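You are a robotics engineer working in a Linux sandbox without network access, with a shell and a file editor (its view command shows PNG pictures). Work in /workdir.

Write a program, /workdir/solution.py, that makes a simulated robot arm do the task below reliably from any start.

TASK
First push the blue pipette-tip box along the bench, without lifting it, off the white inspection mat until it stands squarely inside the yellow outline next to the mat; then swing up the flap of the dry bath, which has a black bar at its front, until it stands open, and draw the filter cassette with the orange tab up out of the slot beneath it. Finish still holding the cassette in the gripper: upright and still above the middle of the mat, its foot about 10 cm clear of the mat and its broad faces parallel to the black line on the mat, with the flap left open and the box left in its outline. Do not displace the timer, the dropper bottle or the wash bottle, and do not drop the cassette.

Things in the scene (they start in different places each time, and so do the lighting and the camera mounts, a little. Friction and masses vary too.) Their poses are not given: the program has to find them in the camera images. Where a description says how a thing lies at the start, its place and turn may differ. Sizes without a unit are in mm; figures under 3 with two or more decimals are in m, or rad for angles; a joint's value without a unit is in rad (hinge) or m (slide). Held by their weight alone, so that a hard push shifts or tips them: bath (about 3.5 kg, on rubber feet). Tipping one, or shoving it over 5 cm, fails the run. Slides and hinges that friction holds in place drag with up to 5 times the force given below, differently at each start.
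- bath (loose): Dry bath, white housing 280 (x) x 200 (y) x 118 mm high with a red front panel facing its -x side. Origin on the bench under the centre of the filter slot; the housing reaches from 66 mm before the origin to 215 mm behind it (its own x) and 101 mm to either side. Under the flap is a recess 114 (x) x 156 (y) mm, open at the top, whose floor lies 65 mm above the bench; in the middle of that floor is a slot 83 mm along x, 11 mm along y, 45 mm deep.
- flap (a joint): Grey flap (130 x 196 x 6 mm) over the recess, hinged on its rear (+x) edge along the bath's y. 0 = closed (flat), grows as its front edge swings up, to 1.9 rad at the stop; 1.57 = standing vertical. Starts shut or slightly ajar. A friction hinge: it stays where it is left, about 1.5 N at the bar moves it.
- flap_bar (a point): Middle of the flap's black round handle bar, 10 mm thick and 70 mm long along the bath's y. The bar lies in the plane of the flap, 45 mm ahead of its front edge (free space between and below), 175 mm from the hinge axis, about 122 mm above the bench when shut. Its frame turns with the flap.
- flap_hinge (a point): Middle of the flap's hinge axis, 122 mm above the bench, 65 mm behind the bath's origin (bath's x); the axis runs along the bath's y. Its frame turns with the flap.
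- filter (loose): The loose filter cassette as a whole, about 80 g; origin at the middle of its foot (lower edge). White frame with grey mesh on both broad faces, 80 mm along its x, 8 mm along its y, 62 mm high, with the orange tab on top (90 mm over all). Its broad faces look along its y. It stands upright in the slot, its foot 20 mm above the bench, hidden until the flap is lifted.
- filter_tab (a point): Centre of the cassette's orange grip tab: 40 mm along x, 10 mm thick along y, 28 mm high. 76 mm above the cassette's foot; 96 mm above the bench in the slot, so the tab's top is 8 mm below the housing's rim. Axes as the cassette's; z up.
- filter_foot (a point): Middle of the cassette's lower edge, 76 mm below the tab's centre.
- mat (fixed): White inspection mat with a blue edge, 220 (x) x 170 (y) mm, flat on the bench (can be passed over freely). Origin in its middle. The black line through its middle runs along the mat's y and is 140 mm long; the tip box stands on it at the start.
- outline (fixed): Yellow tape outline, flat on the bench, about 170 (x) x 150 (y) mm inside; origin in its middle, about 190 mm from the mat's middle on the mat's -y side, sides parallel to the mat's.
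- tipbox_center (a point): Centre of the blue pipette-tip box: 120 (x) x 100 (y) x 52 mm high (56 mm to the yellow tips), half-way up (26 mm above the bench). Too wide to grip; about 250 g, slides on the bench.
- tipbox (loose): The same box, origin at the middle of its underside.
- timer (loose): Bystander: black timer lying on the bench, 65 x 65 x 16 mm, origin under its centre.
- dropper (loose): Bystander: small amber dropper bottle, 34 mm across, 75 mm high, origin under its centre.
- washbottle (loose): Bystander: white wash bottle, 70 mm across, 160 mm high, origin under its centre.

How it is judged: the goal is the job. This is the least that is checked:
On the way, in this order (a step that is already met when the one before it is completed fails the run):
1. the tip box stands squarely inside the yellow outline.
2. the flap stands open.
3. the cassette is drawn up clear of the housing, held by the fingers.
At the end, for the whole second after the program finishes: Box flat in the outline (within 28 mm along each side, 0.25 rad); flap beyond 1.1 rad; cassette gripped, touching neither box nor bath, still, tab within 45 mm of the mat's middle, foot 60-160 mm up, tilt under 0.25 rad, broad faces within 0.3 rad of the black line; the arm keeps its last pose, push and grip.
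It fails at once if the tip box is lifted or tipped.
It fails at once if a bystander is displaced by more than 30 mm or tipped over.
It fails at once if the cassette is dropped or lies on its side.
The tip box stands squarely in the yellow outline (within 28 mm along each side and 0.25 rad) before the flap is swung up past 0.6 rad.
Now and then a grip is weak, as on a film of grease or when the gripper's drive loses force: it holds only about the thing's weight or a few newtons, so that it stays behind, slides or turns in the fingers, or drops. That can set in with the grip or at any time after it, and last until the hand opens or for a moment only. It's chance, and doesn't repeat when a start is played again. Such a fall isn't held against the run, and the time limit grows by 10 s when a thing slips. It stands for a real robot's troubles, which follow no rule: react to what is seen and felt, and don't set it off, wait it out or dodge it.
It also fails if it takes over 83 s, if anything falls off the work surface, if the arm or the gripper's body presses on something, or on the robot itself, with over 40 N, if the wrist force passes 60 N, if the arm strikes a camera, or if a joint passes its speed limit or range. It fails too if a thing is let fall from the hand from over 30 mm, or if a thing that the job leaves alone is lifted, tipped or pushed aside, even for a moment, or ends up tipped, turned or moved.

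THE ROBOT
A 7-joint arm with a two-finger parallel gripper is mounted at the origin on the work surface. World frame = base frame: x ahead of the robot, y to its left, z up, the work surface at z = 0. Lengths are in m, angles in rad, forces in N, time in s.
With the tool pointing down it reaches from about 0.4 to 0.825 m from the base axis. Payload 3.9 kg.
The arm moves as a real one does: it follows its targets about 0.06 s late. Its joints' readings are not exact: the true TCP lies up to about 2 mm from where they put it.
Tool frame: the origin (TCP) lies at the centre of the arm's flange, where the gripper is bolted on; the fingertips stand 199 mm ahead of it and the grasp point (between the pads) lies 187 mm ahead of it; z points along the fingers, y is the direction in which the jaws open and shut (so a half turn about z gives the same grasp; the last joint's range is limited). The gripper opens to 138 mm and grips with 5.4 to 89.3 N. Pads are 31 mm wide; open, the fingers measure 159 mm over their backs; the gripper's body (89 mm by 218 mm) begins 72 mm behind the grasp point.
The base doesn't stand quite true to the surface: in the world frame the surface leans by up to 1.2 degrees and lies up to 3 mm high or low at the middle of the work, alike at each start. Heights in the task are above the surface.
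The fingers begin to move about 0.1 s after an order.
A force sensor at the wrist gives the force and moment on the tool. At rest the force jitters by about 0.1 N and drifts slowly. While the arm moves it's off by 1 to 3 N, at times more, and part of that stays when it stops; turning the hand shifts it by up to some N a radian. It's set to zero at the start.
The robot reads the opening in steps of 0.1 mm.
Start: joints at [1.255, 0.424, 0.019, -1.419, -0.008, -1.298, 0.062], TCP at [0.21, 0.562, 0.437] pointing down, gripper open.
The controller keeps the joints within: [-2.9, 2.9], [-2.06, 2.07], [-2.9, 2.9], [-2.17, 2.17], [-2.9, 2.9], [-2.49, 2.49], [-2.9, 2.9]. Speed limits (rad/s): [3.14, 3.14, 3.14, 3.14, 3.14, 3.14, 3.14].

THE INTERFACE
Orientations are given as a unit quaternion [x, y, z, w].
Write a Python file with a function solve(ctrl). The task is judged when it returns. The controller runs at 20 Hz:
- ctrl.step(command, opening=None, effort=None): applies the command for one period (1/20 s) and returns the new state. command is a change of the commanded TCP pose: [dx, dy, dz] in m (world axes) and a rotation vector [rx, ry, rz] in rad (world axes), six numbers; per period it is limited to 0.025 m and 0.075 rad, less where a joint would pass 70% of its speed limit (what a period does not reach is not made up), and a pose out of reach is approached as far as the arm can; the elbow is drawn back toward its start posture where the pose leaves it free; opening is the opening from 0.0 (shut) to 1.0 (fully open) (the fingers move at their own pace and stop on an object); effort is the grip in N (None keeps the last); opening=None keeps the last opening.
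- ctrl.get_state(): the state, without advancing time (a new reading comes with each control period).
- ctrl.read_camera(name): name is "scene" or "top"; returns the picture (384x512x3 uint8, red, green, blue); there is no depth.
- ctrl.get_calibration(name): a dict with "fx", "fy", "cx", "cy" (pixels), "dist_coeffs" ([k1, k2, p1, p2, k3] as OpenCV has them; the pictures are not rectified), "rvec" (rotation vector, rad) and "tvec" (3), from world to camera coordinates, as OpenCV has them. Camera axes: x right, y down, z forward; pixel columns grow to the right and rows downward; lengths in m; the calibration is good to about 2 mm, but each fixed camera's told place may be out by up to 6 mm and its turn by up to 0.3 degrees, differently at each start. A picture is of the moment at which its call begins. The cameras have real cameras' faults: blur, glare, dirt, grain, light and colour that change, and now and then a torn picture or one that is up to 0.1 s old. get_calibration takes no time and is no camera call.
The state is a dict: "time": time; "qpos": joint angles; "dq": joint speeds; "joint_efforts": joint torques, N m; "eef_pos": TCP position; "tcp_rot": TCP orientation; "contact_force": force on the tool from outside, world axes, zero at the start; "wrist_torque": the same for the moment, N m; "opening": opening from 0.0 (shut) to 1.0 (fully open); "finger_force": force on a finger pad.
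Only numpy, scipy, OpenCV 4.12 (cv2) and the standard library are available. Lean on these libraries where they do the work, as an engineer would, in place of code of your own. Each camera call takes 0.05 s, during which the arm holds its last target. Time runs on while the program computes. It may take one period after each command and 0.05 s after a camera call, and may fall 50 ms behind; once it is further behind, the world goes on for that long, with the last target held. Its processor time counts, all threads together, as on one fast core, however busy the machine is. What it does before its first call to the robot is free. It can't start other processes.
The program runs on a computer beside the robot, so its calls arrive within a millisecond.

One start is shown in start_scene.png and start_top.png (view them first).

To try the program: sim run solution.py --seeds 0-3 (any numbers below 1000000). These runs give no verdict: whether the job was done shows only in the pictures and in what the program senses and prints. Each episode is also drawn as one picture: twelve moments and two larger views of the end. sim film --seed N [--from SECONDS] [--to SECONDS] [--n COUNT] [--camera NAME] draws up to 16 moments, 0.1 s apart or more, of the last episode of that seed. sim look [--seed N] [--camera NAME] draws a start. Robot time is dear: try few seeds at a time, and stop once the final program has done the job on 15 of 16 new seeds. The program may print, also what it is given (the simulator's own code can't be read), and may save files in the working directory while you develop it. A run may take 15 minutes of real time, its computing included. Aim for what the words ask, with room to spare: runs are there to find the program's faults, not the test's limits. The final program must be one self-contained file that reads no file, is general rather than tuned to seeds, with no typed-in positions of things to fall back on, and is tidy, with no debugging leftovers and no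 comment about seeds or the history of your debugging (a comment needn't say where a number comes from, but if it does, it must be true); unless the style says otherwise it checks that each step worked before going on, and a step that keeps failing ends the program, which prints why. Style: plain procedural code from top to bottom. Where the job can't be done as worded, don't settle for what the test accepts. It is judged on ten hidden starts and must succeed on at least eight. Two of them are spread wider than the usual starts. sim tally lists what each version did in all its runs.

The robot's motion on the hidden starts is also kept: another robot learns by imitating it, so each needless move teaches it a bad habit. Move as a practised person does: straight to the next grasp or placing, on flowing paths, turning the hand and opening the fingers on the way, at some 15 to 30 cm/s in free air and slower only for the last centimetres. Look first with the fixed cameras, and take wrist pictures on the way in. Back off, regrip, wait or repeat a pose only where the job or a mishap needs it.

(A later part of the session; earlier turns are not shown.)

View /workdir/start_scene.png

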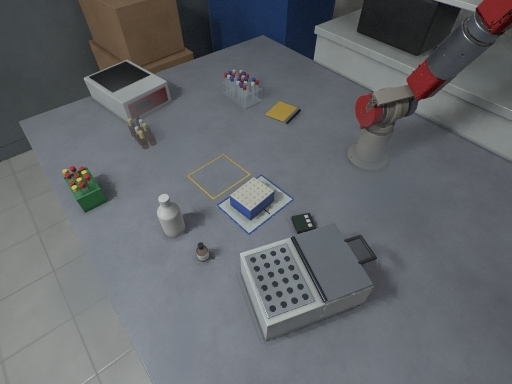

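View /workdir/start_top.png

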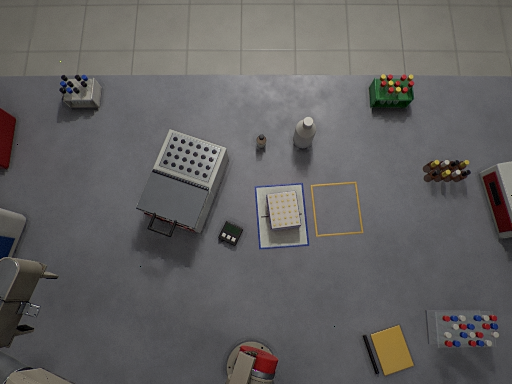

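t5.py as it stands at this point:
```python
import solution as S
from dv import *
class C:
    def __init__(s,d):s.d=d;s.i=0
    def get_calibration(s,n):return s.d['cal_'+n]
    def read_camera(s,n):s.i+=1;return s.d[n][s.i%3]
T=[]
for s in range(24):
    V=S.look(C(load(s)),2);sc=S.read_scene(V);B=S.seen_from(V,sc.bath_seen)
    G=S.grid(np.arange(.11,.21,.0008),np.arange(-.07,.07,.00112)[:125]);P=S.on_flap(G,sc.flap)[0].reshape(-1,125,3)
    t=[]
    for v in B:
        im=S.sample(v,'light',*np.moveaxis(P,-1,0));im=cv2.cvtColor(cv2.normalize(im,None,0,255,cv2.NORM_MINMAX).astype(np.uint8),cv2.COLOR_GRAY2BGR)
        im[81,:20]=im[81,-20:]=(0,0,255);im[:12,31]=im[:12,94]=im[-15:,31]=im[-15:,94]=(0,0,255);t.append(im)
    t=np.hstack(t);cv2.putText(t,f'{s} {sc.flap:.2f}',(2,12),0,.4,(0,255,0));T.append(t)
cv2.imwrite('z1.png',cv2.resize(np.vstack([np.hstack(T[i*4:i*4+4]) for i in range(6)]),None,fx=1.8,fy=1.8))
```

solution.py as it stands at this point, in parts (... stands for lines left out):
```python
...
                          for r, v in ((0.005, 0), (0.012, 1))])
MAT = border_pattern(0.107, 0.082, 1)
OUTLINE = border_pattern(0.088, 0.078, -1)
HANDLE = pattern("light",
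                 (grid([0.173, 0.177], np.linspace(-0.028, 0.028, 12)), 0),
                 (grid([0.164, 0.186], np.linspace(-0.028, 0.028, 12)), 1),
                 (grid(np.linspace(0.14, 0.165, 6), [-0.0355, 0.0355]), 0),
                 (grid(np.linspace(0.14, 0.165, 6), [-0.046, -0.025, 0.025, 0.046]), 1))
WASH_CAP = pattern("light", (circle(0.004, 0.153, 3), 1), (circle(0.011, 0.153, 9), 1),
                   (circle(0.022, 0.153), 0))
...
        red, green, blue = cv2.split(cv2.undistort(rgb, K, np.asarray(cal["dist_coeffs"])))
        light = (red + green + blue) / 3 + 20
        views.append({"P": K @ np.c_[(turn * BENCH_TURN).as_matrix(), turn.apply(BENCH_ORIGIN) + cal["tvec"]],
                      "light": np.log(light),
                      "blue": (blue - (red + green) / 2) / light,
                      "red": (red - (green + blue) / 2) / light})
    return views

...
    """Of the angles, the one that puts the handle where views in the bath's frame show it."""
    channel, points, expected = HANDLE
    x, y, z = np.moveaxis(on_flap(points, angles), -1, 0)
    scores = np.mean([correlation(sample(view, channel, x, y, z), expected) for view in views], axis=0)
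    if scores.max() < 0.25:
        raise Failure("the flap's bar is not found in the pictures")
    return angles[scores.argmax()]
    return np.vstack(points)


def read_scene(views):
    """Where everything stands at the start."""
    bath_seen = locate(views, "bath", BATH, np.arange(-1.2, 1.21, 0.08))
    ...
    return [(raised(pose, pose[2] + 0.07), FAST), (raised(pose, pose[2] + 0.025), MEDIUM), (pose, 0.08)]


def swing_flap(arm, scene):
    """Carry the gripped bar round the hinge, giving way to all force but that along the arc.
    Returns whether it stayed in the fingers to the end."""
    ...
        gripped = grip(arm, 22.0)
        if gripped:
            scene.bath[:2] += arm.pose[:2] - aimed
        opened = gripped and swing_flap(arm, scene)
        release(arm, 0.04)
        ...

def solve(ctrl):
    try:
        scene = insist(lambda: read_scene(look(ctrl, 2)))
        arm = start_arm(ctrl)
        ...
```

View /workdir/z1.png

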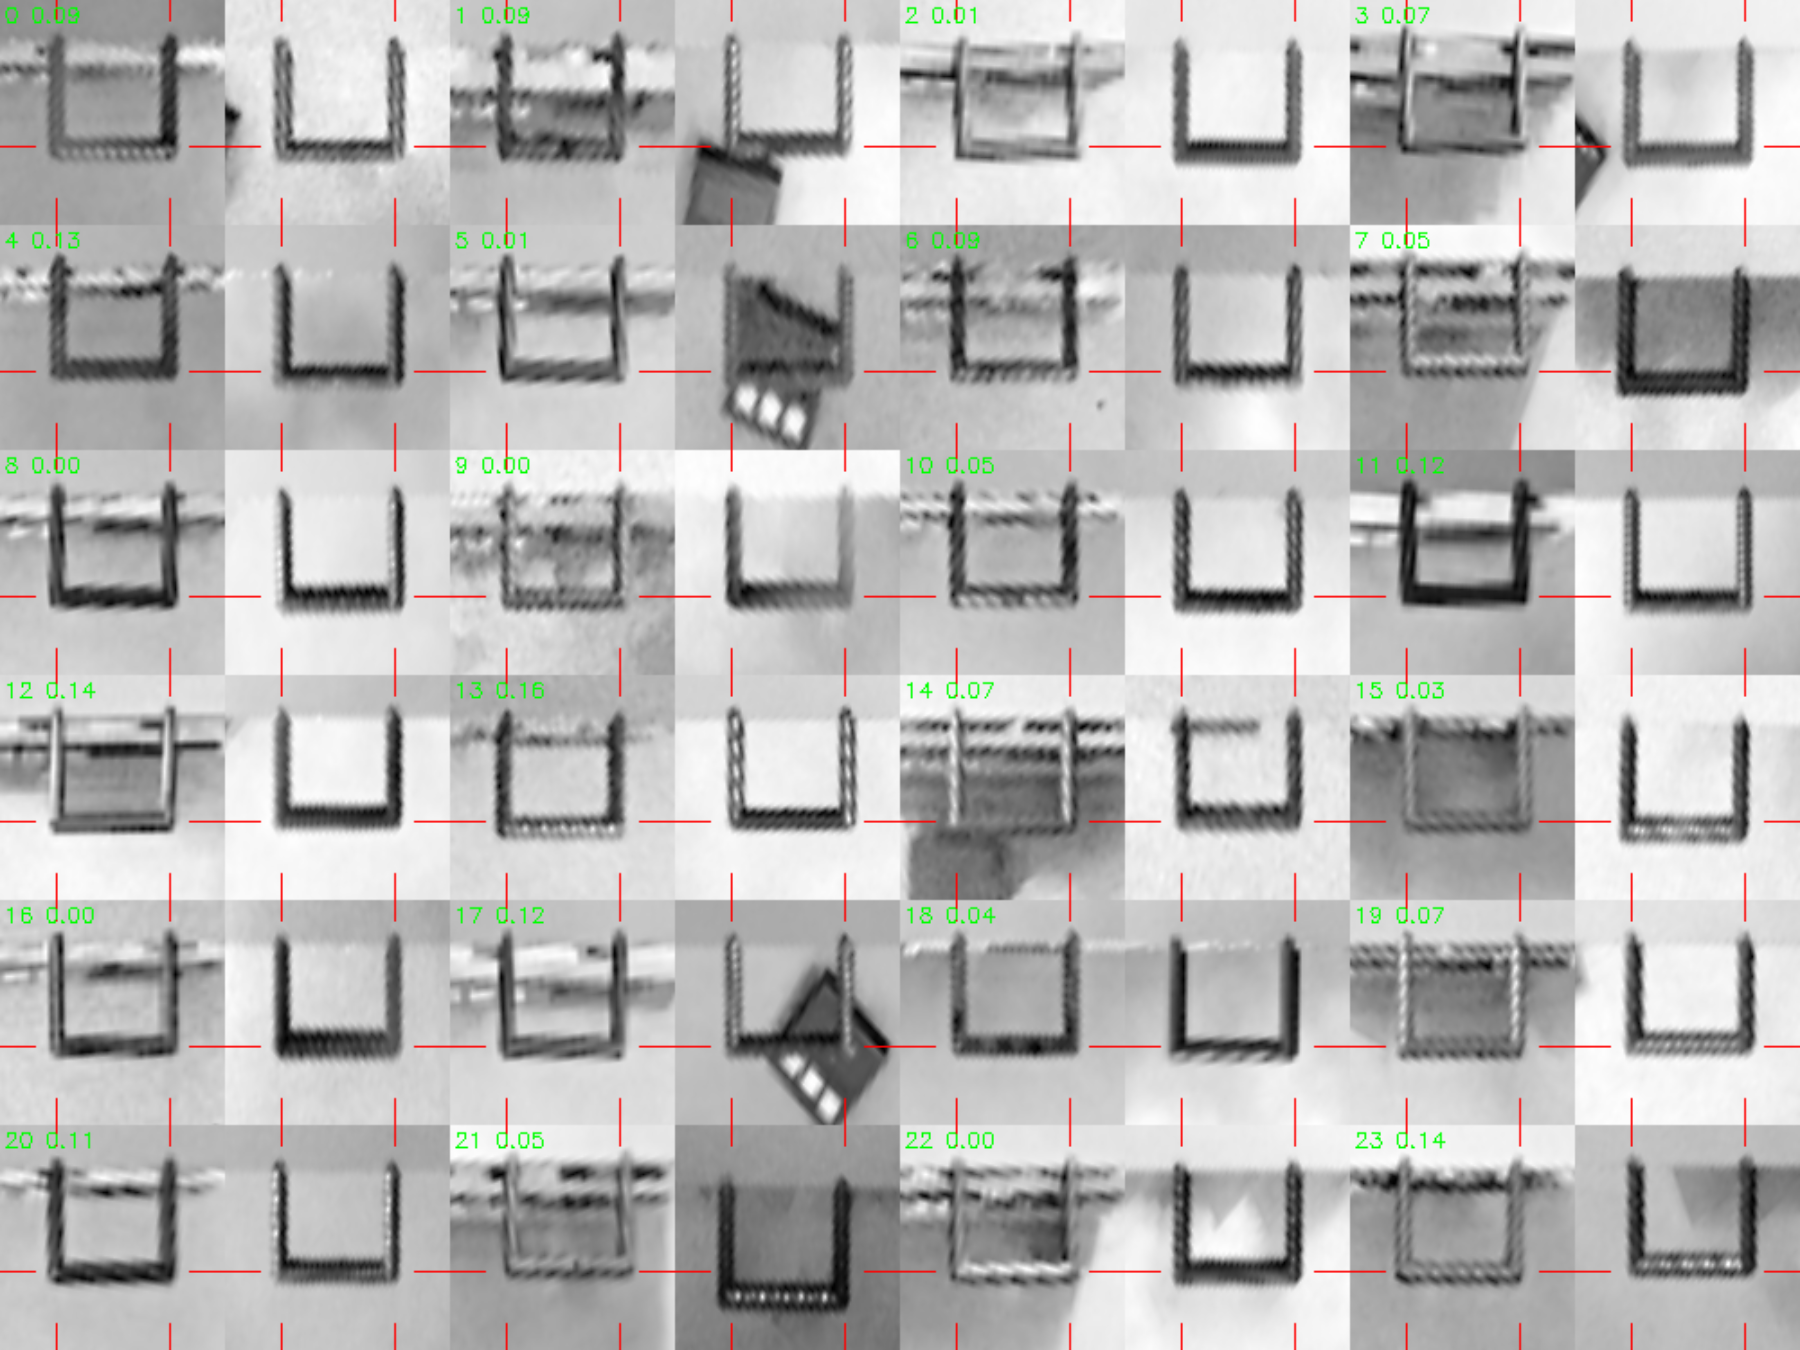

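```bash
cd /workdir; python3 - <<'E'
s=open('solution.py').read()
s=s.replace('''    scores = np.mean([correlation(sample(view, channel, x, y, z), expected) for view in views], axis=0)
''','''    top, scene = (correlation(sample(view, channel, x, y, z), expected) for view in views)
    scores = 0.2 * top + 0.8 * scene    # from above, the handle hardly shifts as it rises
''')
s=s.replace('''HANDLE = pattern("light",
                 (grid([0.173, 0.177],''','''HANDLE = pattern("matt",
                 (grid([0.171, 0.175, 0.179],''').replace("[0.164, 0.186]","[0.165, 0.185]").replace("[-0.0355, 0.0355]), 0)","[-0.038, -0.033, 0.033, 0.038]), 0)").replace("[-0.046, -0.025, 0.025, 0.046]","[-0.045, -0.026, 0.026, 0.045]")
s=s.replace('''                      "light": np.log(light),
''','''                      "light": np.log(light),
                      "matt": np.log(cv2.morphologyEx(light, cv2.MORPH_OPEN, np.ones((3, 3)))),  # no glints
''')
open('solution.py','w').write(s)
E
python3 t5.py
cat > devtail.py <<'E'

_solve = solve
def solve(ctrl):
    import pickle, time
    L = []; P = []
    class W:
        def get_state(s): return ctrl.get_state()
        def get_calibration(s, n): return ctrl.get_calibration(n)
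        def read_camera(s, n):
            im = ctrl.read_camera(n); P.append((ctrl.get_state()['time'], n, im)); return im
        def step(s, *a): return ctrl.step(*a)
    g = globals(); _step = g['step']; SC = []
    def st(arm, pose, trim=0.15):
        _step(arm, pose, trim); x = ctrl.get_state()
        L.append(np.r_[arm.time, arm.pose, arm.point, arm.force, arm.gap, arm.finger_force, x['qpos'], x['wrist_torque']])
    g['step'] = st
    def wrap(n):
        f = g[n]
        def h(*a, **k):
            t = ctrl.get_state()['time']; i = len(L); r = f(*a, **k)
            if n == 'read_scene': SC.append(dict(vars(r))); return r
            A = np.array(L[i:])
            print(f"  [{n} {t:.2f}-{ctrl.get_state()['time']:.2f} -> {r} Fmax {np.linalg.norm(A[:,11:14],axis=1).max():.1f} moved {np.round(1e3*(A[-1,1:4]-A[0,1:4]),1)} gap {A[-1,14]*1e3:.1f} ff {A[-1,15]:.1f}]")
            return r
        g[n] = h
    for n in ('move', 'grip', 'swing_flap', 'read_scene'): wrap(n)
    try: _solve(W())
    finally:
        end = {n: (ctrl.read_camera(n), ctrl.get_calibration(n)) for n in CAMERAS}
        f = 'data/r_%d.pkl' % time.time_ns(); pickle.dump((np.array(L), P, end, SC), open(f, 'wb')); print(f)
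        print('  q range', np.round(np.array(L)[:, 16:23].min(0), 2), np.round(np.array(L)[:, 16:23].max(0), 2))
E
cat > run.sh <<'E'
cat ${2:-solution.py} devtail.py > dev.py; sim run dev.py --seeds $1 > out.txt; cat out.txt | grep -v "data/r_"
python3 - <<'F'
import re,os
for b in re.split(r'(?=seed \d+:)',open('out.txt').read()):
    m=re.match(r'seed (\d+):.*?(data/r_\d+.pkl)',b,re.S)
    if m: os.rename(m[2],f'data/run{m[1]}.pkl')
F
E
cat > lg.py <<'E'
import sys,pickle,numpy as np
np.set_printoptions(precision=1,suppress=True,linewidth=200)
L=pickle.load(open(f'data/run{sys.argv[1]}.pkl','rb'))[0]
for r in L[::int(sys.argv[4]) if len(sys.argv)>4 else 1]:
    if float(sys.argv[2])<=r[0]<=float(sys.argv[3]): print('%.2f'%r[0],r[1:4]*1e3,'%.2f'%r[4],'err',(r[8:11]-r[1:4])*1e3,'F',r[11:14],'gap %.1f %.1f ff %.1f'%(r[7]*1e3,r[14]*1e3,r[15]))
E
bash run.sh 0-1
```

View /workdir/z1.png

```text
seed 0: ran (21.09 s, 0.34 s of it while the program computed)
  peaks (forces smoothed over 0.04 s; joint_speed as a share of its limit): {'wrist_N': 6.94, 'joint_speed': 0.36}
  printed:
      [move 0.54-9.04 -> True Fmax 6.1 moved [ 281.4 -313.3 -106.2] gap 38.0 ff 0.0]
    box 3, 4 mm and 0.02 rad from the outline's middle
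      [grip 9.14-9.74 -> True Fmax 1.6 moved [0. 0. 0.] gap 9.5 ff 22.0]
      [swing_flap 9.74-12.39 -> True Fmax 7.4 moved [184.7 -85.5 162.8] gap 9.5 ff 22.0]
      [move 12.59-15.64 -> True Fmax 2.6 moved [ -86.1   38.6 -199.6] gap 36.0 ff 0.0]
      [grip 15.64-16.24 -> True Fmax 1.8 moved [0. 0. 0.] gap 9.8 ff 50.0]
      [move 16.24-19.39 -> True Fmax 5.0 moved [ -92.2 -301.5   79.9] gap 9.8 ff 50.0]
    done: the cassette is held above the mat
      q range [-0.3   0.19 -0.3  -1.9  -0.03 -1.6  -2.14] [ 1.25  0.61  0.07 -0.95  0.16 -0.71  1.18]
seed 1: ran (21.47 s, 0.38 s of it while the program computed)
  peaks (forces smoothed over 0.04 s; joint_speed as a share of its limit): {'wrist_N': 7.93, 'joint_speed': 0.43}
  printed:
      [move 0.57-8.88 -> True Fmax 5.6 moved [ 303.3 -408.7 -110.6] gap 38.0 ff 0.0]
    box 1, 9 mm and 0.02 rad from the outline's middle
      [grip 8.97-9.93 -> True Fmax 3.4 moved [1.7 0.7 0. ] gap 9.3 ff 22.0]
      [swing_flap 9.93-12.62 -> True Fmax 7.9 moved [197.8  78.8 151.7] gap 8.7 ff 22.2]
      [move 12.82-15.88 -> True Fmax 3.3 moved [ -96.1  -38.6 -184.1] gap 36.0 ff 0.0]
      [grip 15.88-16.52 -> True Fmax 2.8 moved [ 0.1 -0.3  0. ] gap 9.8 ff 50.0]
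      [move 16.52-19.77 -> True Fmax 8.2 moved [ -64.8 -287.7   79.9] gap 9.8 ff 50.0]
    done: the cassette is held above the mat
      q range [-0.27  0.22 -0.21 -1.81 -0.09 -1.67 -1.89] [ 1.25  0.72  0.14 -0.75  0.13 -0.77  0.06]
seed 0 drawn, picture: /workdir/pics/film_31_0.png
seed 1 drawn, picture: /workdir/pics/film_31_1.png
2 run
```

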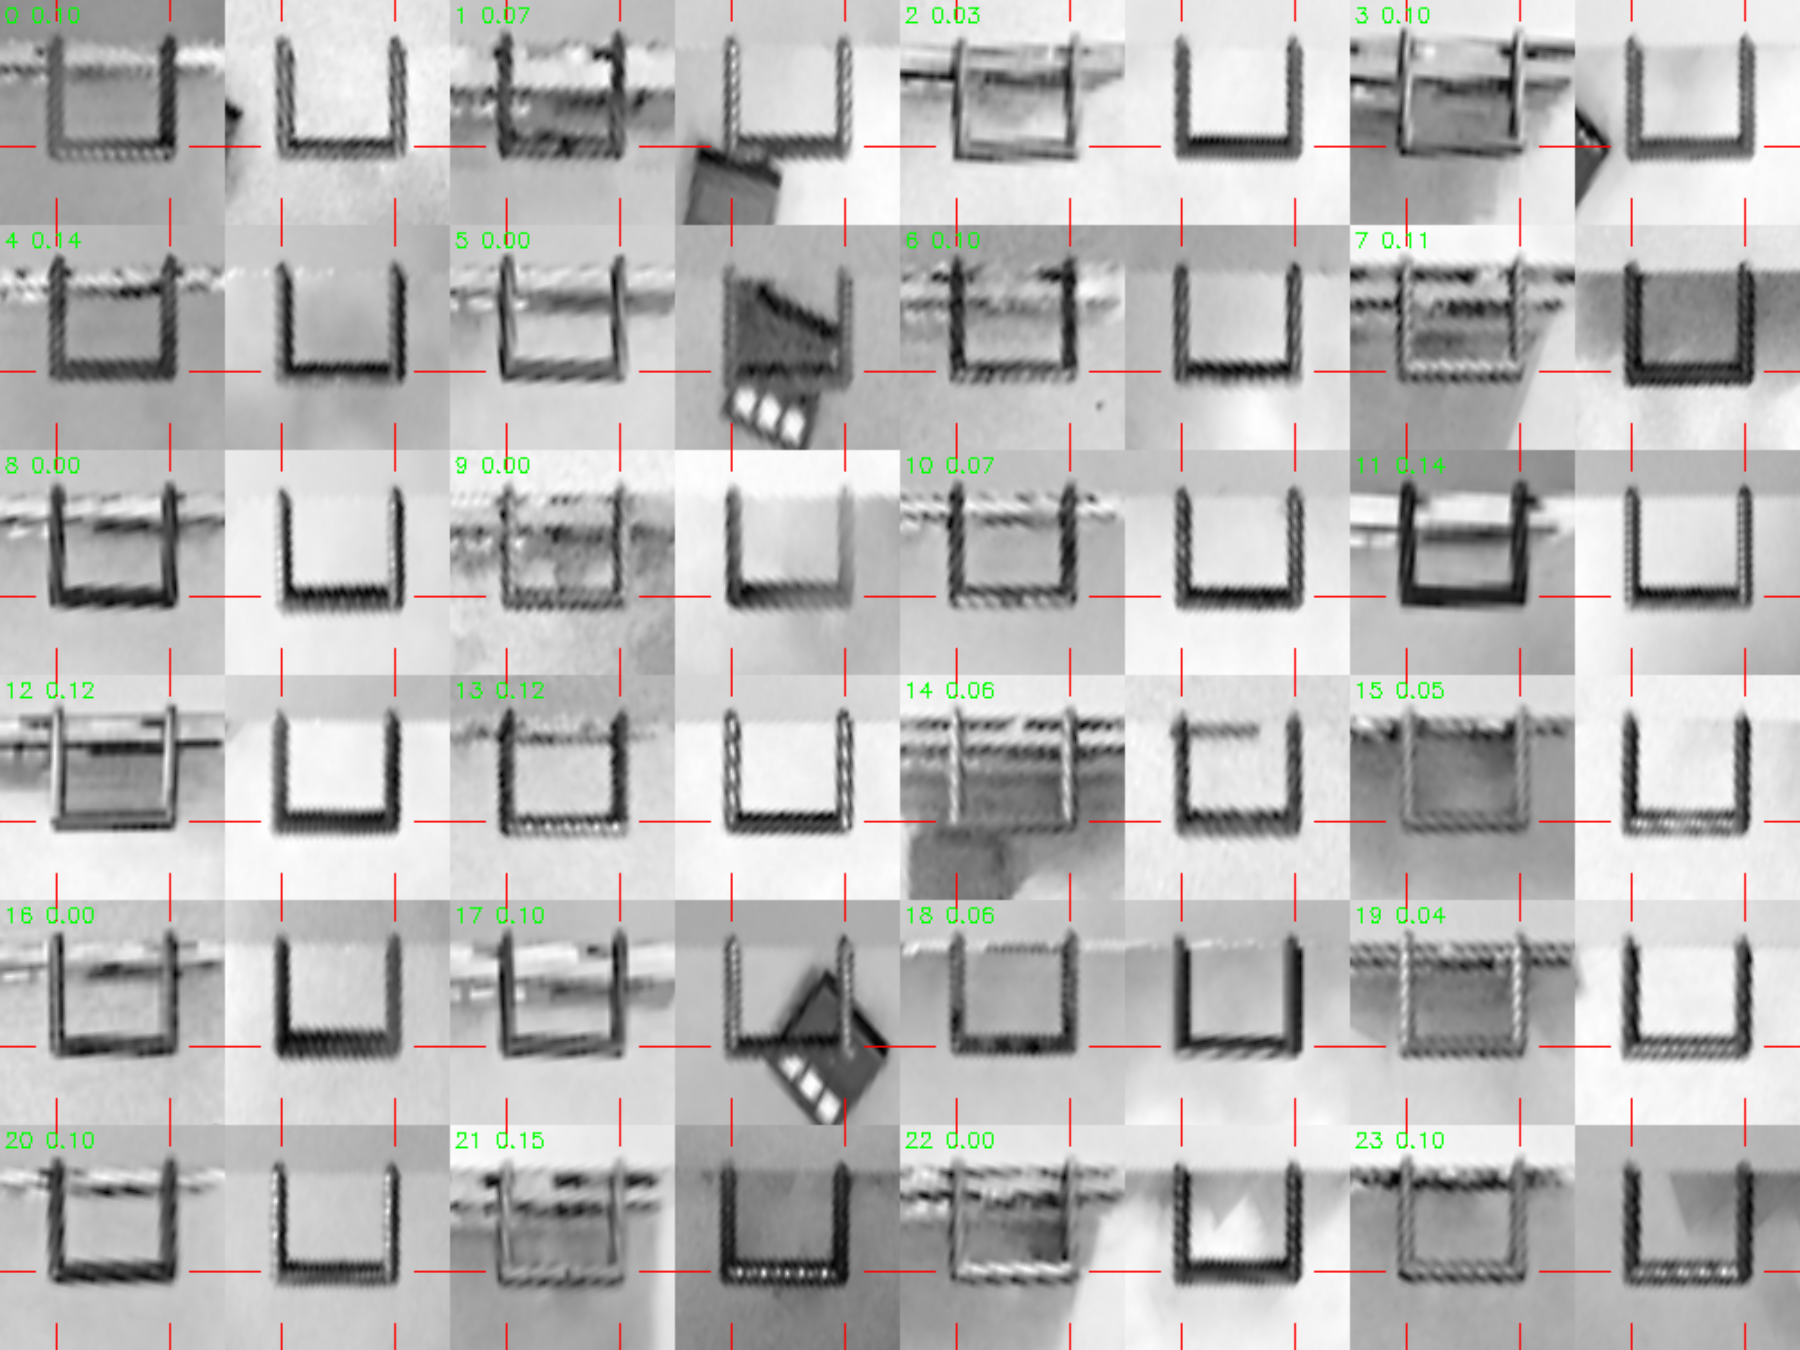

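View /workdir/pics/film_31_1.png

```bash
cd /workdir; python3 lg.py 1 2.5 8.8 3; python3 lg.py 1 8.8 12.9;  python3 lg.py 1 15.6 17.5; python3 lg.py 1 19.2 21
```

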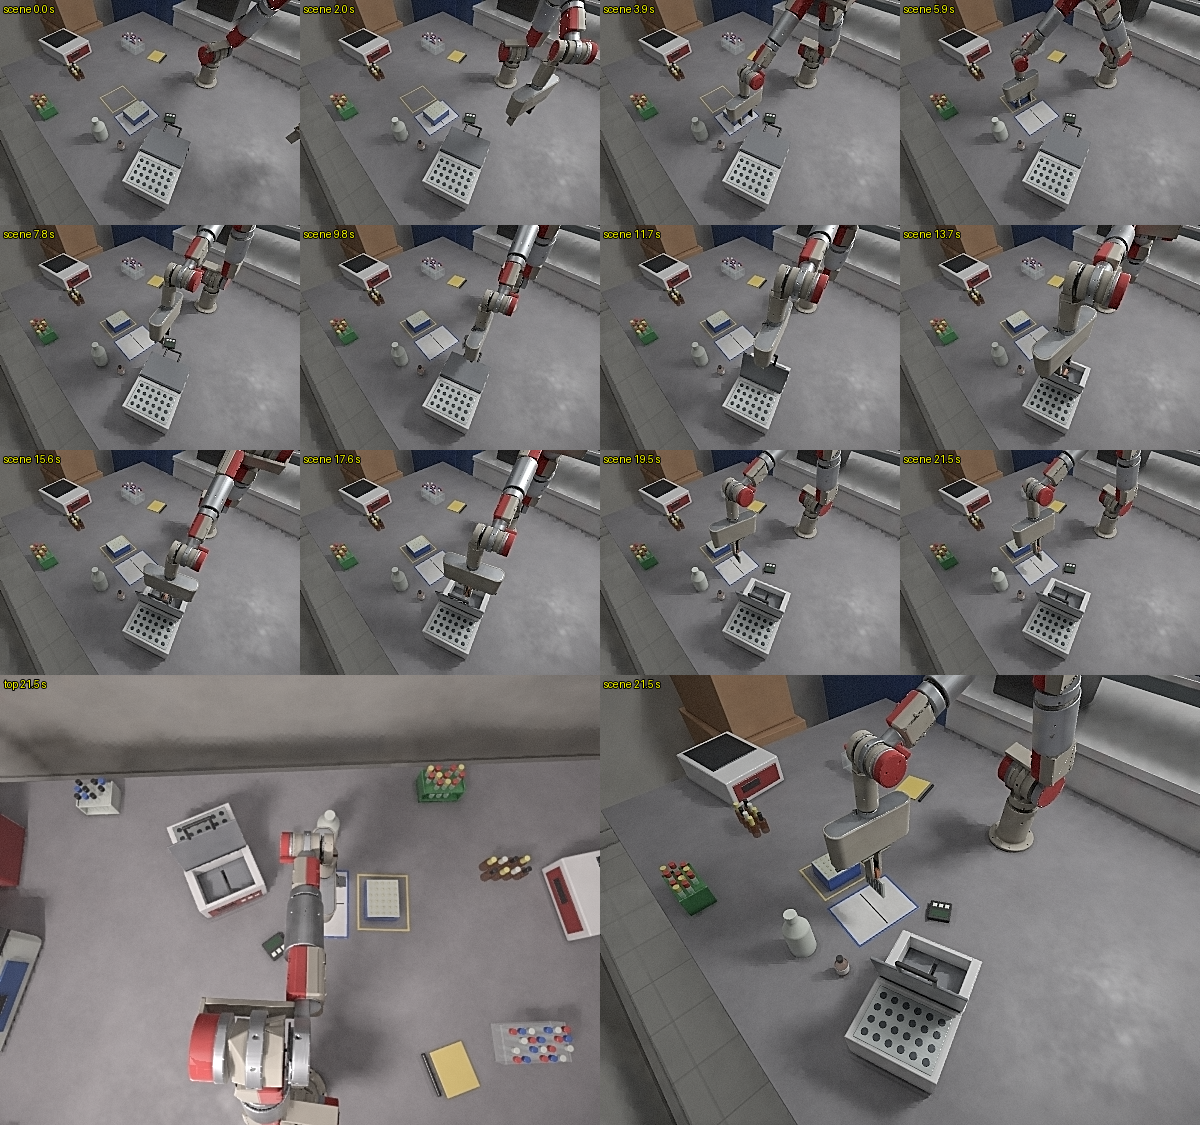

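```text
2.58 [463.1 132.1 202.6] 1.49 err [-15.5  14.8  -0.3] F [-0.7  0.9 -0.4] gap 87.3 90.9 ff 0.0
2.73 [484.1  95.8 199.6] 1.52 err [-11.5  16.9   0.4] F [ 0.7 -0.7  0.4] gap 83.0 86.6 ff 0.0
2.88 [505.   59.5 196.6] 1.54 err [-8.4 16.9  0.8] F [-0.1  1.4 -0.5] gap 78.8 82.4 ff 0.0
3.02 [525.9  23.3 193.5] 1.56 err [-7.8 14.1  1.4] F [ 0.5 -0.6 -0.3] gap 74.6 78.1 ff 0.0
3.17 [543.4  -7.1 184.2] 1.58 err [-6.1  8.5  5.5] F [ 1.7 -0.3  0.8] gap 71.0 73.9 ff 0.0
3.33 [550.4 -19.4 155.3] 1.59 err [-2.7 -4.  15.5] F [-0.6 -2.   1.8] gap 69.6 70.7 ff 0.0
3.48 [550.9 -20.2 115.4] 1.59 err [ 3.9  3.4 17.8] F [ 0.6  0.6 -0.6] gap 69.5 69.6 ff 0.0
3.62 [550.9 -20.2  83. ] 1.59 err [-0.2  6.1 12.9] F [ 0.3 -0.2 -2.3] gap 69.5 69.5 ff 0.0
3.77 [550.9 -20.2  60.2] 1.59 err [ 0.3  1.9 10.3] F [ 0.6  0.7 -0.7] gap 69.5 69.5 ff 0.0
3.92 [551.  -21.4  43.4] 1.59 err [0.4 2.8 6.9] F [-0.1  1.5 -1.7] gap 69.5 69.5 ff 0.0
4.08 [551.  -25.7  37.3] 1.59 err [-1.6  2.   0.8] F [ 0.1  0.9 -1.2] gap 69.5 69.5 ff 0.0
4.22 [551.2 -34.   37. ] 1.59 err [-1.4  3.  -0.7] F [ 0.8  0.7 -0.6] gap 69.5 69.5 ff 0.0
4.38 [551.7 -48.6  37. ] 1.58 err [-2.4  5.8 -1.4] F [0.9 2.7 2.1] gap 69.5 69.5 ff 0.7
4.53 [552.3 -66.4  37. ] 1.57 err [-4.5  5.5 -2.4] F [ 0.7  1.4 -0.8] gap 69.5 69.5 ff 0.3
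4.67 [552.8 -84.4  37. ] 1.55 err [-1.1  5.9 -0.7] F [ 0.8  0.5 -1.2] gap 69.5 69.5 ff 0.3
4.83 [ 553.4 -102.4   37. ] 1.54 err [0.6 7.  0.2] F [ 0.6  1.5 -1.3] gap 69.5 69.5 ff 0.3
4.97 [ 554.  -120.3   37. ] 1.53 err [0.7 7.4 0.4] F [ 0.2  0.8 -0.5] gap 69.5 69.5 ff 0.3
5.12 [ 554.5 -138.3   37. ] 1.51 err [0.6 7.7 0.4] F [ 0.7  1.  -0.3] gap 69.5 69.5 ff 0.4
5.28 [ 554.9 -156.3   37. ] 1.51 err [0.6 7.8 0.4] F [ 0.6  1.2 -0.1] gap 69.5 69.5 ff 0.5
5.42 [ 554.8 -174.3   37. ] 1.50 err [0.6 7.9 0.4] F [0.4 1.5 0.4] gap 69.5 69.5 ff 0.6
5.58 [ 554.5 -191.4   37. ] 1.50 err [0.2 7.  0.1] F [1.1 1.6 0.8] gap 69.5 69.5 ff 0.6
5.72 [ 554.3 -203.3   37. ] 1.50 err [-0.2  4.4 -0.1] F [0.2 1.1 0.5] gap 69.5 69.5 ff 0.5
5.88 [ 554.2 -210.    37. ] 1.50 err [-0.   3.7 -0.1] F [0.1 1.5 1. ] gap 69.5 69.5 ff 0.6
6.03 [ 554.3 -212.7   37. ] 1.50 err [ 0.   1.4 -0.1] F [0.4 0.9 0.3] gap 69.5 69.5 ff 0.5
6.17 [ 554.7 -208.4   39.1] 1.50 err [-0.2 -2.5 -2.4] F [ 0.2  0.  -0.4] gap 69.5 69.5 ff 0.0
6.33 [ 554.9 -204.5   51.3] 1.50 err [-0.8 -0.8 -9.8] F [ 0.2  0.7 -2.1] gap 69.5 69.5 ff 0.0
6.47 [ 555.  -199.4   75.9] 1.50 err [ -2.3  -2.1 -11. ] F [ 0.3 -0.1 -1.5] gap 69.5 69.5 ff 0.0
6.62 [ 555.  -185.4  110.3] 1.50 err [ -0.2  -8.8 -13. ] F [ 0.8 -0.1 -1.2] gap 69.5 69.5 ff 0.0
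6.78 [ 554.9 -166.8  147.1] 1.50 err [  0.1 -12.4 -13.1] F [-0.5 -0.1 -0.6] gap 69.4 69.5 ff 0.0
6.92 [ 552.9 -139.8  171.6] 1.53 err [  2.4 -14.7  -7.5] F [-0.4 -0.2  0.8] gap 67.7 69.2 ff 0.0
7.08 [ 548.3 -101.1  178.9] 1.58 err [  7.2 -16.4   0.7] F [0.7 0.4 2.2] gap 64.1 67.2 ff 0.0
7.22 [543.  -59.6 182. ] 1.64 err [  4.4 -13.4  -0.4] F [-0.2 -0.5 -1.8] gap 59.9 63.4 ff 0.0
7.38 [537.8 -18.  185.1] 1.70 err [  3.1 -11.7  -0.9] F [-0.2  0.3 -0.2] gap 55.7 59.3 ff 0.0
7.53 [532.5  23.5 188.2] 1.76 err [  2.6 -15.3  -0.9] F [-0.4 -0.3 -0.6] gap 51.6 55.1 ff 0.0
7.67 [527.3  65.1 191.2] 1.81 err [  3.2 -16.1  -1. ] F [ 0.7 -1.  -0.4] gap 47.4 50.9 ff 0.0
7.83 [522.1 106.6 194.2] 1.87 err [  2.7 -16.7  -1.3] F [-0.3  1.9  1.5] gap 43.2 46.8 ff 0.0
7.97 [517.6 142.3 193.9] 1.92 err [ -0.9 -13.7  -1.1] F [ 0.3  2.2 -0. ] gap 39.6 42.6 ff 0.0
8.12 [515.6 157.5 181.7] 1.95 err [-1.  -5.7  8.1] F [-0.6  1.8  0.4] gap 38.1 39.4 ff 0.0
8.28 [515.5 158.7 162.3] 1.95 err [ 2.1 -0.1  7.6] F [-0.5  1.9 -0.2] gap 38.0 38.2 ff 0.0
8.43 [515.5 158.7 146.3] 1.95 err [-2.6 -3.9  3.3] F [-0.3  0.2 -0.5] gap 38.0 38.0 ff 0.0
8.57 [515.5 158.7 134.8] 1.95 err [-0.8 -3.   2.5] F [ 0.9  0.9 -0.7] gap 38.0 38.0 ff 0.0
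8.72 [515.5 158.7 128.9] 1.95 err [-0.8 -1.4  0.8] F [ 0.5  0.7 -0.8] gap 38.0 38.0 ff 0.0
8.82 [515.5 158.7 128.1] 1.95 err [-0.6 -0.8  0.1] F [ 0.5  0.6 -0.4] gap 38.0 38.0 ff 0.0
8.88 [515.5 158.7 128.1] 1.95 err [-0.5 -0.6 -0. ] F [ 0.5  0.7 -0.1] gap 38.0 38.0 ff 0.0
9.03 [515.5 158.7 128.1] 1.95 err [-0.6 -0.5 -0.1] F [ 0.5  0.7 -0.2] gap 38.0 38.0 ff 0.0
9.07 [515.5 158.7 128.1] 1.95 err [-0.8 -0.6 -0.1] F [ 0.3  0.6 -0.2] gap 38.0 38.0 ff 0.0
9.12 [515.5 158.7 128.1] 1.95 err [-0.9 -0.5 -0.2] F [-0.   0.2  0.2] gap 33.0 38.0 ff 0.0
9.18 [515.5 158.7 128.1] 1.95 err [-1.1 -0.5 -0.5] F [ 0.1  0.1 -0.1] gap 28.0 38.0 ff 0.0
9.22 [515.5 158.7 128.1] 1.95 err [-1.2 -0.6 -0.6] F [0.3 0.1 0.1] gap 23.0 34.9 ff 0.0
9.28 [515.5 158.7 128.1] 1.95 err [-1.4 -0.6 -0.7] F [0.  0.2 0. ] gap 18.0 30.6 ff 0.0
9.32 [515.5 158.7 128.1] 1.95 err [-1.5 -0.7 -0.8] F [-0.   0.1  0.1] gap 13.0 25.9 ff 0.0
9.38 [515.5 158.7 128.1] 1.95 err [-1.7 -0.7 -0.9] F [-0.  -0.1  0.1] gap 8.0 21.0 ff 0.0
9.43 [515.5 158.7 128.1] 1.95 err [-1.8 -0.8 -1. ] F [-0.   0.2 -0.1] gap 3.0 16.0 ff 0.0
9.47 [515.5 158.7 128.1] 1.95 err [ 0.8  0.2 -0.9] F [ 3.2  0.9 -0.3] gap 0.0 11.0 ff 0.0
9.53 [515.9 158.8 128.1] 1.95 err [ 0.4  0.1 -0.9] F [ 3.   1.  -1.2] gap 0.0 9.7 ff 8.0
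9.57 [516.2 159.  128.1] 1.95 err [ 0.1 -0.1 -0.9] F [1.7 0.8 2.1] gap 0.0 9.7 ff 8.0
9.62 [516.4 159.1 128.1] 1.95 err [-0.1 -0.1 -0.9] F [1.6 0.6 1.8] gap 0.0 9.7 ff 8.0
9.68 [516.6 159.1 128.1] 1.95 err [-0.3 -0.2 -0.9] F [1.8 0.7 0.8] gap 0.0 9.7 ff 8.0
9.72 [516.8 159.2 128.1] 1.95 err [-0.5 -0.3 -0.9] F [1.8 0.5 0.4] gap 0.0 9.7 ff 8.0
9.78 [517.  159.3 128.1] 1.95 err [-0.7 -0.4 -0.9] F [1.4 0.6 0.2] gap 0.0 9.7 ff 8.0
9.82 [517.2 159.4 128.1] 1.95 err [-0.9 -0.4 -0.9] F [ 1.3  0.5 -0.2] gap 0.0 9.7 ff 8.0
9.88 [517.2 159.4 128.1] 1.95 err [-0.9 -0.5 -0.9] F [ 1.1  0.5 -0.5] gap 0.0 9.3 ff 22.0
9.93 [517.2 159.4 128.1] 1.95 err [-0.9 -0.4 -0.9] F [ 1.1  0.5 -1.3] gap 0.0 9.3 ff 22.0
9.97 [517.3 159.4 128.2] 1.95 err [-1.  -0.5 -1. ] F [ 1.2  0.4 -2.2] gap 0.0 9.3 ff 22.0
10.03 [517.5 159.5 128.8] 1.95 err [-1.2 -0.6 -1.5] F [ 1.4  0.3 -3.8] gap 0.0 9.3 ff 22.0
10.07 [517.8 159.6 130.2] 1.95 err [-1.5 -0.6 -2.6] F [ 1.7  0.3 -4.5] gap 0.0 9.3 ff 22.0
10.12 [518.2 159.7 132.8] 1.95 err [-1.8 -0.7 -4.1] F [ 1.3  0.2 -4. ] gap 0.0 9.3 ff 22.0
10.18 [518.8 159.9 136.6] 1.95 err [-2.3 -0.9 -6.6] F [ 1.2  0.5 -4.5] gap 0.0 9.3 ff 22.0
10.22 [519.6 160.2 141.6] 1.95 err [-3.  -1.2 -9.4] F [ 1.4  0.1 -5.6] gap 0.0 9.3 ff 22.0
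10.28 [520.8 160.7 147.4] 1.95 err [ -3.7  -1.4 -11. ] F [ 0.9 -0.6 -5.8] gap 0.0 9.3 ff 22.0
10.32 [522.2 161.1 153.6] 1.95 err [ -4.3  -1.5 -11.1] F [ 0.7 -0.6 -5.4] gap 0.0 9.3 ff 22.0
10.38 [523.9 161.7 159.9] 1.95 err [ -4.6  -1.6 -10.6] F [ 0.7  0.2 -5.2] gap 0.0 9.3 ff 22.0
10.43 [525.7 162.4 166. ] 1.95 err [ -5.   -1.7 -10. ] F [ 0.2  0.2 -4.8] gap 0.0 9.1 ff 22.1
10.47 [527.8 163.2 172.2] 1.95 err [-5.4 -1.9 -9.8] F [ 0.8  0.1 -5.5] gap 0.0 9.1 ff 22.2
10.53 [530.1 164.1 178.2] 1.95 err [-5.8 -2.1 -9.7] F [ 0.2 -0.1 -5.4] gap 0.0 9.1 ff 22.3
10.57 [532.6 165.1 184.1] 1.95 err [-6.3 -2.2 -9.6] F [ 0.1  0.8 -5.9] gap 0.0 9.0 ff 22.4
10.62 [535.3 166.2 189.9] 1.95 err [-6.8 -2.5 -9.5] F [ 0.9  0.4 -6.4] gap 0.0 9.0 ff 22.4
10.68 [538.4 167.4 195.5] 1.95 err [-7.3 -2.7 -9.4] F [-0.6  0.5 -5.4] gap 0.0 8.9 ff 22.6
10.72 [541.4 168.7 201.1] 1.95 err [-7.7 -3.  -9.3] F [-0.6  1.  -6.3] gap 0.0 8.9 ff 22.8
10.78 [544.7 170.2 206.5] 1.95 err [-7.9 -3.1 -8.5] F [-0.6  2.1 -6.2] gap 0.0 8.9 ff 22.8
10.82 [548.2 171.8 211.7] 1.95 err [-7.7 -3.3 -7.4] F [-0.5  2.6 -6.2] gap 0.0 8.7 ff 22.9
10.88 [551.9 173.5 216.8] 1.95 err [-7.2 -3.3 -5.9] F [ 0.1  0.5 -6.7] gap 0.0 8.7 ff 22.5
10.93 [555.9 175.1 221.7] 1.95 err [-6.7 -3.1 -4.5] F [ 1.4  0.1 -6. ] gap 0.0 8.7 ff 22.3
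10.97 [560.1 176.7 226.4] 1.95 err [-7.1 -3.2 -3.9] F [ 1.  -0.4 -6.2] gap 0.0 8.7 ff 22.5
11.03 [564.5 178.4 231. ] 1.95 err [-7.7 -3.3 -3.8] F [ 0.  -0.5 -7.3] gap 0.0 8.7 ff 22.5
11.07 [569.  180.1 235.3] 1.95 err [-8.4 -3.5 -3.6] F [-0.   0.  -6.6] gap 0.0 8.7 ff 22.5
11.12 [573.6 181.9 239.5] 1.95 err [-9.1 -3.8 -3.4] F [ 0.6 -0.1 -7.9] gap 0.0 8.7 ff 22.6
11.18 [578.5 183.8 243.4] 1.95 err [-10.   -4.1  -3.2] F [-0.7 -0.5 -6.8] gap 0.0 8.7 ff 22.5
11.22 [583.4 185.8 247.2] 1.95 err [-10.8  -4.4  -3. ] F [-2.2 -0.3 -5.4] gap 0.0 8.7 ff 22.5
11.28 [588.3 187.8 250.9] 1.95 err [-11.2  -4.6  -2.8] F [-2.4 -0.4 -4.5] gap 0.0 8.7 ff 22.4
11.32 [593.4 189.8 254.5] 1.95 err [-11.5  -4.8  -2.6] F [-3.5 -0.2 -3.6] gap 0.0 8.7 ff 22.5
11.38 [598.4 191.9 258. ] 1.95 err [-11.7  -4.9  -2.3] F [-3.7 -1.2 -3.3] gap 0.0 8.7 ff 22.5
11.43 [603.6 194.  261.3] 1.95 err [-11.8  -5.   -2. ] F [-3.9 -1.6 -4.4] gap 0.0 8.7 ff 22.5
11.47 [609.  196.1 264.3] 1.95 err [-11.9  -5.   -1.7] F [-3.8 -1.9 -4.2] gap 0.0 8.7 ff 22.5
11.53 [614.4 198.2 267.1] 1.95 err [-12.1  -5.   -1.3] F [-4.1 -2.2 -3.4] gap 0.0 8.7 ff 22.5
11.57 [620.  200.3 269.8] 1.95 err [-12.3  -5.   -1.1] F [-4.4 -1.4 -2.4] gap 0.0 8.7 ff 22.4
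11.62 [625.6 202.6 272.3] 1.95 err [-12.3  -5.   -0.8] F [-4.2 -1.6 -1.6] gap 0.0 8.7 ff 22.4
11.68 [631.2 204.8 274.6] 1.95 err [-12.3  -5.   -0.6] F [-4.5 -2.  -2.5] gap 0.0 8.7 ff 22.4
11.72 [637.  207.1 276.6] 1.95 err [-12.4  -5.   -0.4] F [-3.8 -1.9 -2.7] gap 0.0 8.7 ff 22.3
11.78 [642.8 209.3 278.3] 1.95 err [-12.5  -5.   -0. ] F [-4.5 -1.4 -2. ] gap 0.0 8.7 ff 22.5
11.82 [648.7 211.7 279.8] 1.95 err [-12.5  -5.    0.2] F [-4.1 -1.  -1.3] gap 0.0 8.7 ff 22.4
11.88 [654.6 214.1 281.1] 1.95 err [-12.5  -5.    0.4] F [-4.4 -1.2 -1.9] gap 0.0 8.7 ff 22.3
11.93 [660.5 216.5 282.2] 1.95 err [-12.6  -5.1   0.8] F [-4.1 -1.5 -1.6] gap 0.0 8.7 ff 22.5
11.97 [666.5 218.8 283. ] 1.95 err [-12.6  -5.1   1. ] F [-4.1 -2.7 -0.9] gap 0.0 8.7 ff 22.5
12.03 [672.6 221.1 283.6] 1.95 err [-12.6  -5.    1.2] F [-3.2 -1.8 -2. ] gap 0.0 8.7 ff 22.3
12.07 [678.6 223.5 283.8] 1.95 err [-12.7  -4.9   1.6] F [-3.9 -1.2 -3.8] gap 0.0 8.7 ff 22.4
12.12 [684.7 225.9 283.6] 1.95 err [-12.6  -4.9   2.2] F [-3.6 -1.2 -2.6] gap 0.0 8.7 ff 22.4
12.18 [690.7 228.3 283.3] 1.95 err [-12.5  -4.9   2.4] F [-4.7 -1.1 -0.3] gap 0.0 8.7 ff 22.3
12.22 [696.6 230.7 283. ] 1.95 err [-12.3  -4.8   2.8] F [-4.4 -0.8 -0.8] gap 0.0 8.7 ff 22.3
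12.28 [702.1 233.  282.4] 1.95 err [-11.9  -4.7   2.9] F [-4.  -1.  -1.5] gap 0.0 8.7 ff 22.2
12.32 [706.8 234.9 281.6] 1.95 err [-10.9  -4.4   3.2] F [-3.1 -1.6 -0.2] gap 0.0 8.7 ff 22.4
12.38 [710.5 236.3 281. ] 1.95 err [-9.8 -3.9  3.1] F [-3.8 -1.8 -0.6] gap 0.0 8.7 ff 22.3
12.43 [713.  237.3 280.4] 1.95 err [-8.4 -3.3  3. ] F [-3.4 -1.4  0.1] gap 0.0 8.7 ff 22.2
12.47 [714.4 237.8 280.1] 1.95 err [-6.8 -2.6  2.7] F [-3.9 -1.2  0.2] gap 0.0 8.7 ff 22.2
12.53 [715.  238.1 279.9] 1.95 err [-4.9 -1.9  2.3] F [-3.6 -1.1  1.4] gap 0.0 8.7 ff 22.2
12.57 [715.1 238.2 280. ] 1.95 err [-3.8 -1.5  2. ] F [-3.8 -1.3  0.7] gap 0.0 8.7 ff 22.2
12.62 [715.1 238.2 280. ] 1.95 err [-3.2 -1.3  1.8] F [-3.6 -1.2  1.2] gap 0.0 8.7 ff 22.2
12.68 [715.1 238.2 280. ] 1.95 err [-3.  -1.2  1.8] F [-4.  -1.2  1.7] gap 40.0 8.7 ff 20.1
12.72 [715.1 238.2 280. ] 1.95 err [-2.8 -1.1  1.7] F [-4.2 -1.3  2.4] gap 40.0 8.7 ff 20.1
12.78 [715.1 238.2 280. ] 1.95 err [-0.6 -0.1  1.5] F [ 0.1 -0.4  1.1] gap 40.0 14.7 ff 0.0
12.82 [715.1 238.2 280. ] 1.95 err [2.4 1.4 1.1] F [ 1.8  0.6 -0.4] gap 40.0 25.7 ff 0.0
12.88 [715.1 238.2 280.1] 1.95 err [2.2 1.5 0.7] F [ 0.3  0.1 -0.8] gap 40.0 34.8 ff 0.0
15.62 [619.1 199.6 101.2] 0.38 err [-2.3 -0.   2.8] F [-1.3 -0.5 -0.6] gap 36.0 36.0 ff 0.0
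15.68 [619.1 199.6  98.8] 0.38 err [-2.3 -0.4  1.9] F [-1.1 -0.3 -0.7] gap 36.0 36.0 ff 0.0
15.72 [619.1 199.6  97.3] 0.38 err [-2.2 -0.6  1. ] F [-0.9 -0.5 -0.9] gap 36.0 36.0 ff 0.0
15.78 [619.1 199.6  96.4] 0.38 err [-2.  -0.6  0.3] F [-0.8 -0.4 -1. ] gap 36.0 36.0 ff 0.0
15.82 [619.1 199.6  96.1] 0.38 err [-1.8 -0.6 -0.1] F [-0.8 -0.4 -0.6] gap 36.0 36.0 ff 0.0
15.88 [619.1 199.6  96. ] 0.38 err [-1.5 -0.6 -0.2] F [-1.  -0.6 -0.1] gap 36.0 36.0 ff 0.0
15.93 [619.1 199.6  96. ] 0.38 err [-1.1 -0.5 -0.4] F [-0.7 -0.4 -0. ] gap 36.0 36.0 ff 0.0
15.97 [619.1 199.6  96. ] 0.38 err [-1.  -0.5 -0.7] F [-0.8 -0.6 -0.1] gap 36.0 36.0 ff 0.0
16.02 [619.1 199.6  96. ] 0.38 err [-1.  -0.5 -0.9] F [-0.2  0.   0.1] gap 31.0 36.0 ff 0.0
16.07 [619.1 199.6  96. ] 0.38 err [-1.1 -0.5 -1.2] F [-0.2 -0.2 -0.1] gap 26.0 36.0 ff 0.0
16.12 [619.1 199.6  96. ] 0.38 err [-1.2 -0.6 -1.6] F [-0.3 -0.2 -0.1] gap 21.0 32.9 ff 0.0
16.18 [619.1 199.6  96. ] 0.38 err [-1.3 -0.6 -1.9] F [-0.2 -0.   0.1] gap 16.0 28.6 ff 0.0
16.23 [619.1 199.6  96. ] 0.38 err [-1.4 -0.7 -2.2] F [-0.2 -0.   0.1] gap 11.0 23.9 ff 0.0
16.27 [619.1 199.6  96. ] 0.38 err [-1.5 -0.7 -2.5] F [-0.   0.1  0. ] gap 6.0 19.0 ff 0.0
16.32 [619.1 199.6  96. ] 0.38 err [-1.5 -0.8 -2.7] F [-0.2  0.4  0.5] gap 1.0 14.0 ff 0.8
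16.38 [619.1 199.6  96. ] 0.38 err [-0.6 -2.7 -2.6] F [ 0.8 -2.7 -0.2] gap 0.0 10.3 ff 7.8
16.43 [619.2 199.3  96. ] 0.38 err [-0.2 -3.3 -2.9] F [0.1 1.1 1.3] gap 0.0 9.9 ff 8.0
16.48 [619.2 199.3  96. ] 0.38 err [ 0.1 -4.5 -2.9] F [-0.2 -0.3  2.4] gap 0.0 9.8 ff 50.0
16.52 [619.2 199.3  96. ] 0.38 err [ 0.3 -5.1 -2.9] F [ 0.1 -0.1  1.3] gap 0.0 9.8 ff 50.0
16.57 [619.2 199.3  96.1] 0.38 err [ 0.2 -5.5 -3. ] F [ 0.3 -0.3 -0.6] gap 0.0 9.8 ff 50.0
16.62 [619.2 199.3  96.4] 0.38 err [-0.2 -4.7 -3.1] F [-0.1 -0.4 -1.3] gap 0.0 9.8 ff 50.0
16.68 [619.2 199.3  97.3] 0.38 err [-0.5 -3.1 -3. ] F [ 0.2 -1.2 -1.7] gap 0.0 9.8 ff 50.0
16.73 [619.2 199.3  98.9] 0.38 err [-0.3 -3.  -3.1] F [ 0.8 -1.8 -2. ] gap 0.0 9.8 ff 50.0
16.77 [619.2 199.3 101.3] 0.38 err [-0.2 -3.  -3.7] F [ 1.1 -2.6 -1.9] gap 0.0 9.8 ff 50.0
16.82 [619.2 199.3 104.4] 0.38 err [-0.4 -3.  -4.5] F [ 1.8 -1.9 -2.4] gap 0.0 9.8 ff 50.0
16.88 [619.2 199.3 108.1] 0.38 err [-1.7 -3.5 -5.3] F [ 1.1 -3.4 -2.6] gap 0.0 9.8 ff 50.0
16.93 [619.2 199.3 112. ] 0.38 err [-1.9 -3.4 -5.5] F [ 2.8 -4.1 -2.7] gap 0.0 9.8 ff 50.0
16.98 [619.2 199.3 116. ] 0.38 err [-1.9 -3.3 -4.7] F [ 1.1 -4.5 -2. ] gap 0.0 9.8 ff 50.0
17.02 [619.2 199.3 120. ] 0.38 err [-1.3 -3.  -3.8] F [ 1.7 -4.1 -1.8] gap 0.0 9.8 ff 50.0
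17.07 [619.2 199.3 124. ] 0.38 err [-0.8 -2.7 -3. ] F [ 1.4 -4.2 -2.5] gap 0.0 9.8 ff 50.0
17.12 [619.2 199.3 128. ] 0.38 err [-0.2 -2.4 -2.6] F [ 1.8 -4.7 -2.1] gap 0.0 9.8 ff 50.0
17.18 [619.2 199.3 132. ] 0.38 err [ 0.3 -2.  -2.5] F [ 3.2 -5.3 -3.1] gap 0.0 9.8 ff 50.1
17.23 [619.2 199.3 136.2] 0.38 err [ 0.2 -1.9 -2.7] F [ 2.5 -5.8 -3.7] gap 0.0 9.8 ff 50.1
17.27 [619.2 199.3 140.7] 0.38 err [ 0.2 -1.8 -3. ] F [ 2.2 -6.4 -2.9] gap 0.0 9.8 ff 50.0
17.32 [619.2 199.3 145.6] 0.38 err [-1.3  2.7 -3.6] F [ 0.1 -0.9 -2.4] gap 0.0 9.8 ff 50.0
17.38 [619.2 199.3 151.1] 0.38 err [-4.  10.  -4.6] F [-0.1 -2.  -1.5] gap 0.0 9.8 ff 50.0
17.43 [619.2 199.3 157.2] 0.38 err [-5.7 16.  -6.2] F [ 0.6 -3.  -2.6] gap 0.0 9.8 ff 50.0
17.48 [619.2 199.3 163.7] 0.38 err [-6.8 20.9 -7. ] F [-2.4  7.7 -1.7] gap 0.0 9.8 ff 50.0
19.23 [591.4 -33.4 192.1] 1.13 err [ 7.7 10.1  3. ] F [ 1.  -0.3 -0.5] gap 0.0 9.8 ff 50.0
19.27 [585.9 -41.6 189.7] 1.18 err [ 7.6 10.1  3. ] F [ 1.7 -0.  -0.8] gap 0.0 9.8 ff 50.0
19.32 [580.4 -49.8 187.4] 1.24 err [ 7.6 10.   3.1] F [ 0.9 -0.9 -0.7] gap 0.0 9.8 ff 50.0
19.38 [574.9 -57.9 185. ] 1.29 err [7.6 9.9 3.1] F [ 0.6 -0.7 -0.8] gap 0.0 9.8 ff 50.0
19.43 [569.6 -65.8 182.7] 1.35 err [7.4 9.6 3.1] F [ 1.5 -0.1 -0.6] gap 0.0 9.8 ff 50.0
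19.48 [564.8 -73.  180.6] 1.40 err [6.8 8.8 2.9] F [ 0.2 -0.7 -1.2] gap 0.0 9.8 ff 50.0
19.52 [560.8 -78.9 178.8] 1.44 err [5.5 7.3 2.6] F [ 0.5 -0.6 -1.2] gap 0.0 9.8 ff 50.0
19.57 [557.8 -83.4 177.5] 1.47 err [3.4 4.9 2.2] F [ 0.6  0.  -1.4] gap 0.0 9.8 ff 50.0
19.62 [555.8 -86.3 176.6] 1.49 err [1.3 1.5 1.6] F [-0.9 -0.  -1.2] gap 0.0 9.8 ff 50.0
19.68 [554.8 -87.8 176.2] 1.50 err [ 0.3 -2.8  1.2] F [-0.5 -0.5 -0.8] gap 0.0 9.8 ff 50.0
19.73 [554.4 -88.4 176. ] 1.50 err [-1.  -7.4  1. ] F [ 0.4 -0.  -1.2] gap 0.0 9.8 ff 50.0
19.77 [554.4 -88.5 176. ] 1.50 err [ -2.3 -10.    0.8] F [-0.2 -3.6 -0.6] gap 0.0 9.8 ff 50.0
19.82 [554.4 -88.5 176. ] 1.50 err [-1.9 -7.7 -0.1] F [ 1.4 -1.9 -0.9] gap 0.0 9.8 ff 50.0
19.88 [554.4 -88.5 176. ] 1.50 err [-1.1 -2.6 -0.8] F [ 0.5 -0.4 -1.1] gap 0.0 9.8 ff 50.0
19.93 [554.4 -88.5 176. ] 1.50 err [ 0.3  3.8 -1.4] F [ 0.4 -1.  -1.2] gap 0.0 9.8 ff 50.0
19.98 [554.4 -88.5 176. ] 1.50 err [ 1.9 10.3 -2.1] F [ 0.4 -1.7 -1.6] gap 0.0 9.8 ff 50.0
20.02 [554.4 -88.5 176. ] 1.50 err [ 3.3 16.7 -2. ] F [ 0.8  3.7 -0.6] gap 0.0 9.8 ff 50.0
20.07 [554.4 -88.5 176. ] 1.50 err [ 4.1 17.2 -2.3] F [ 0.6  3.6 -1.1] gap 0.0 9.8 ff 50.0
```

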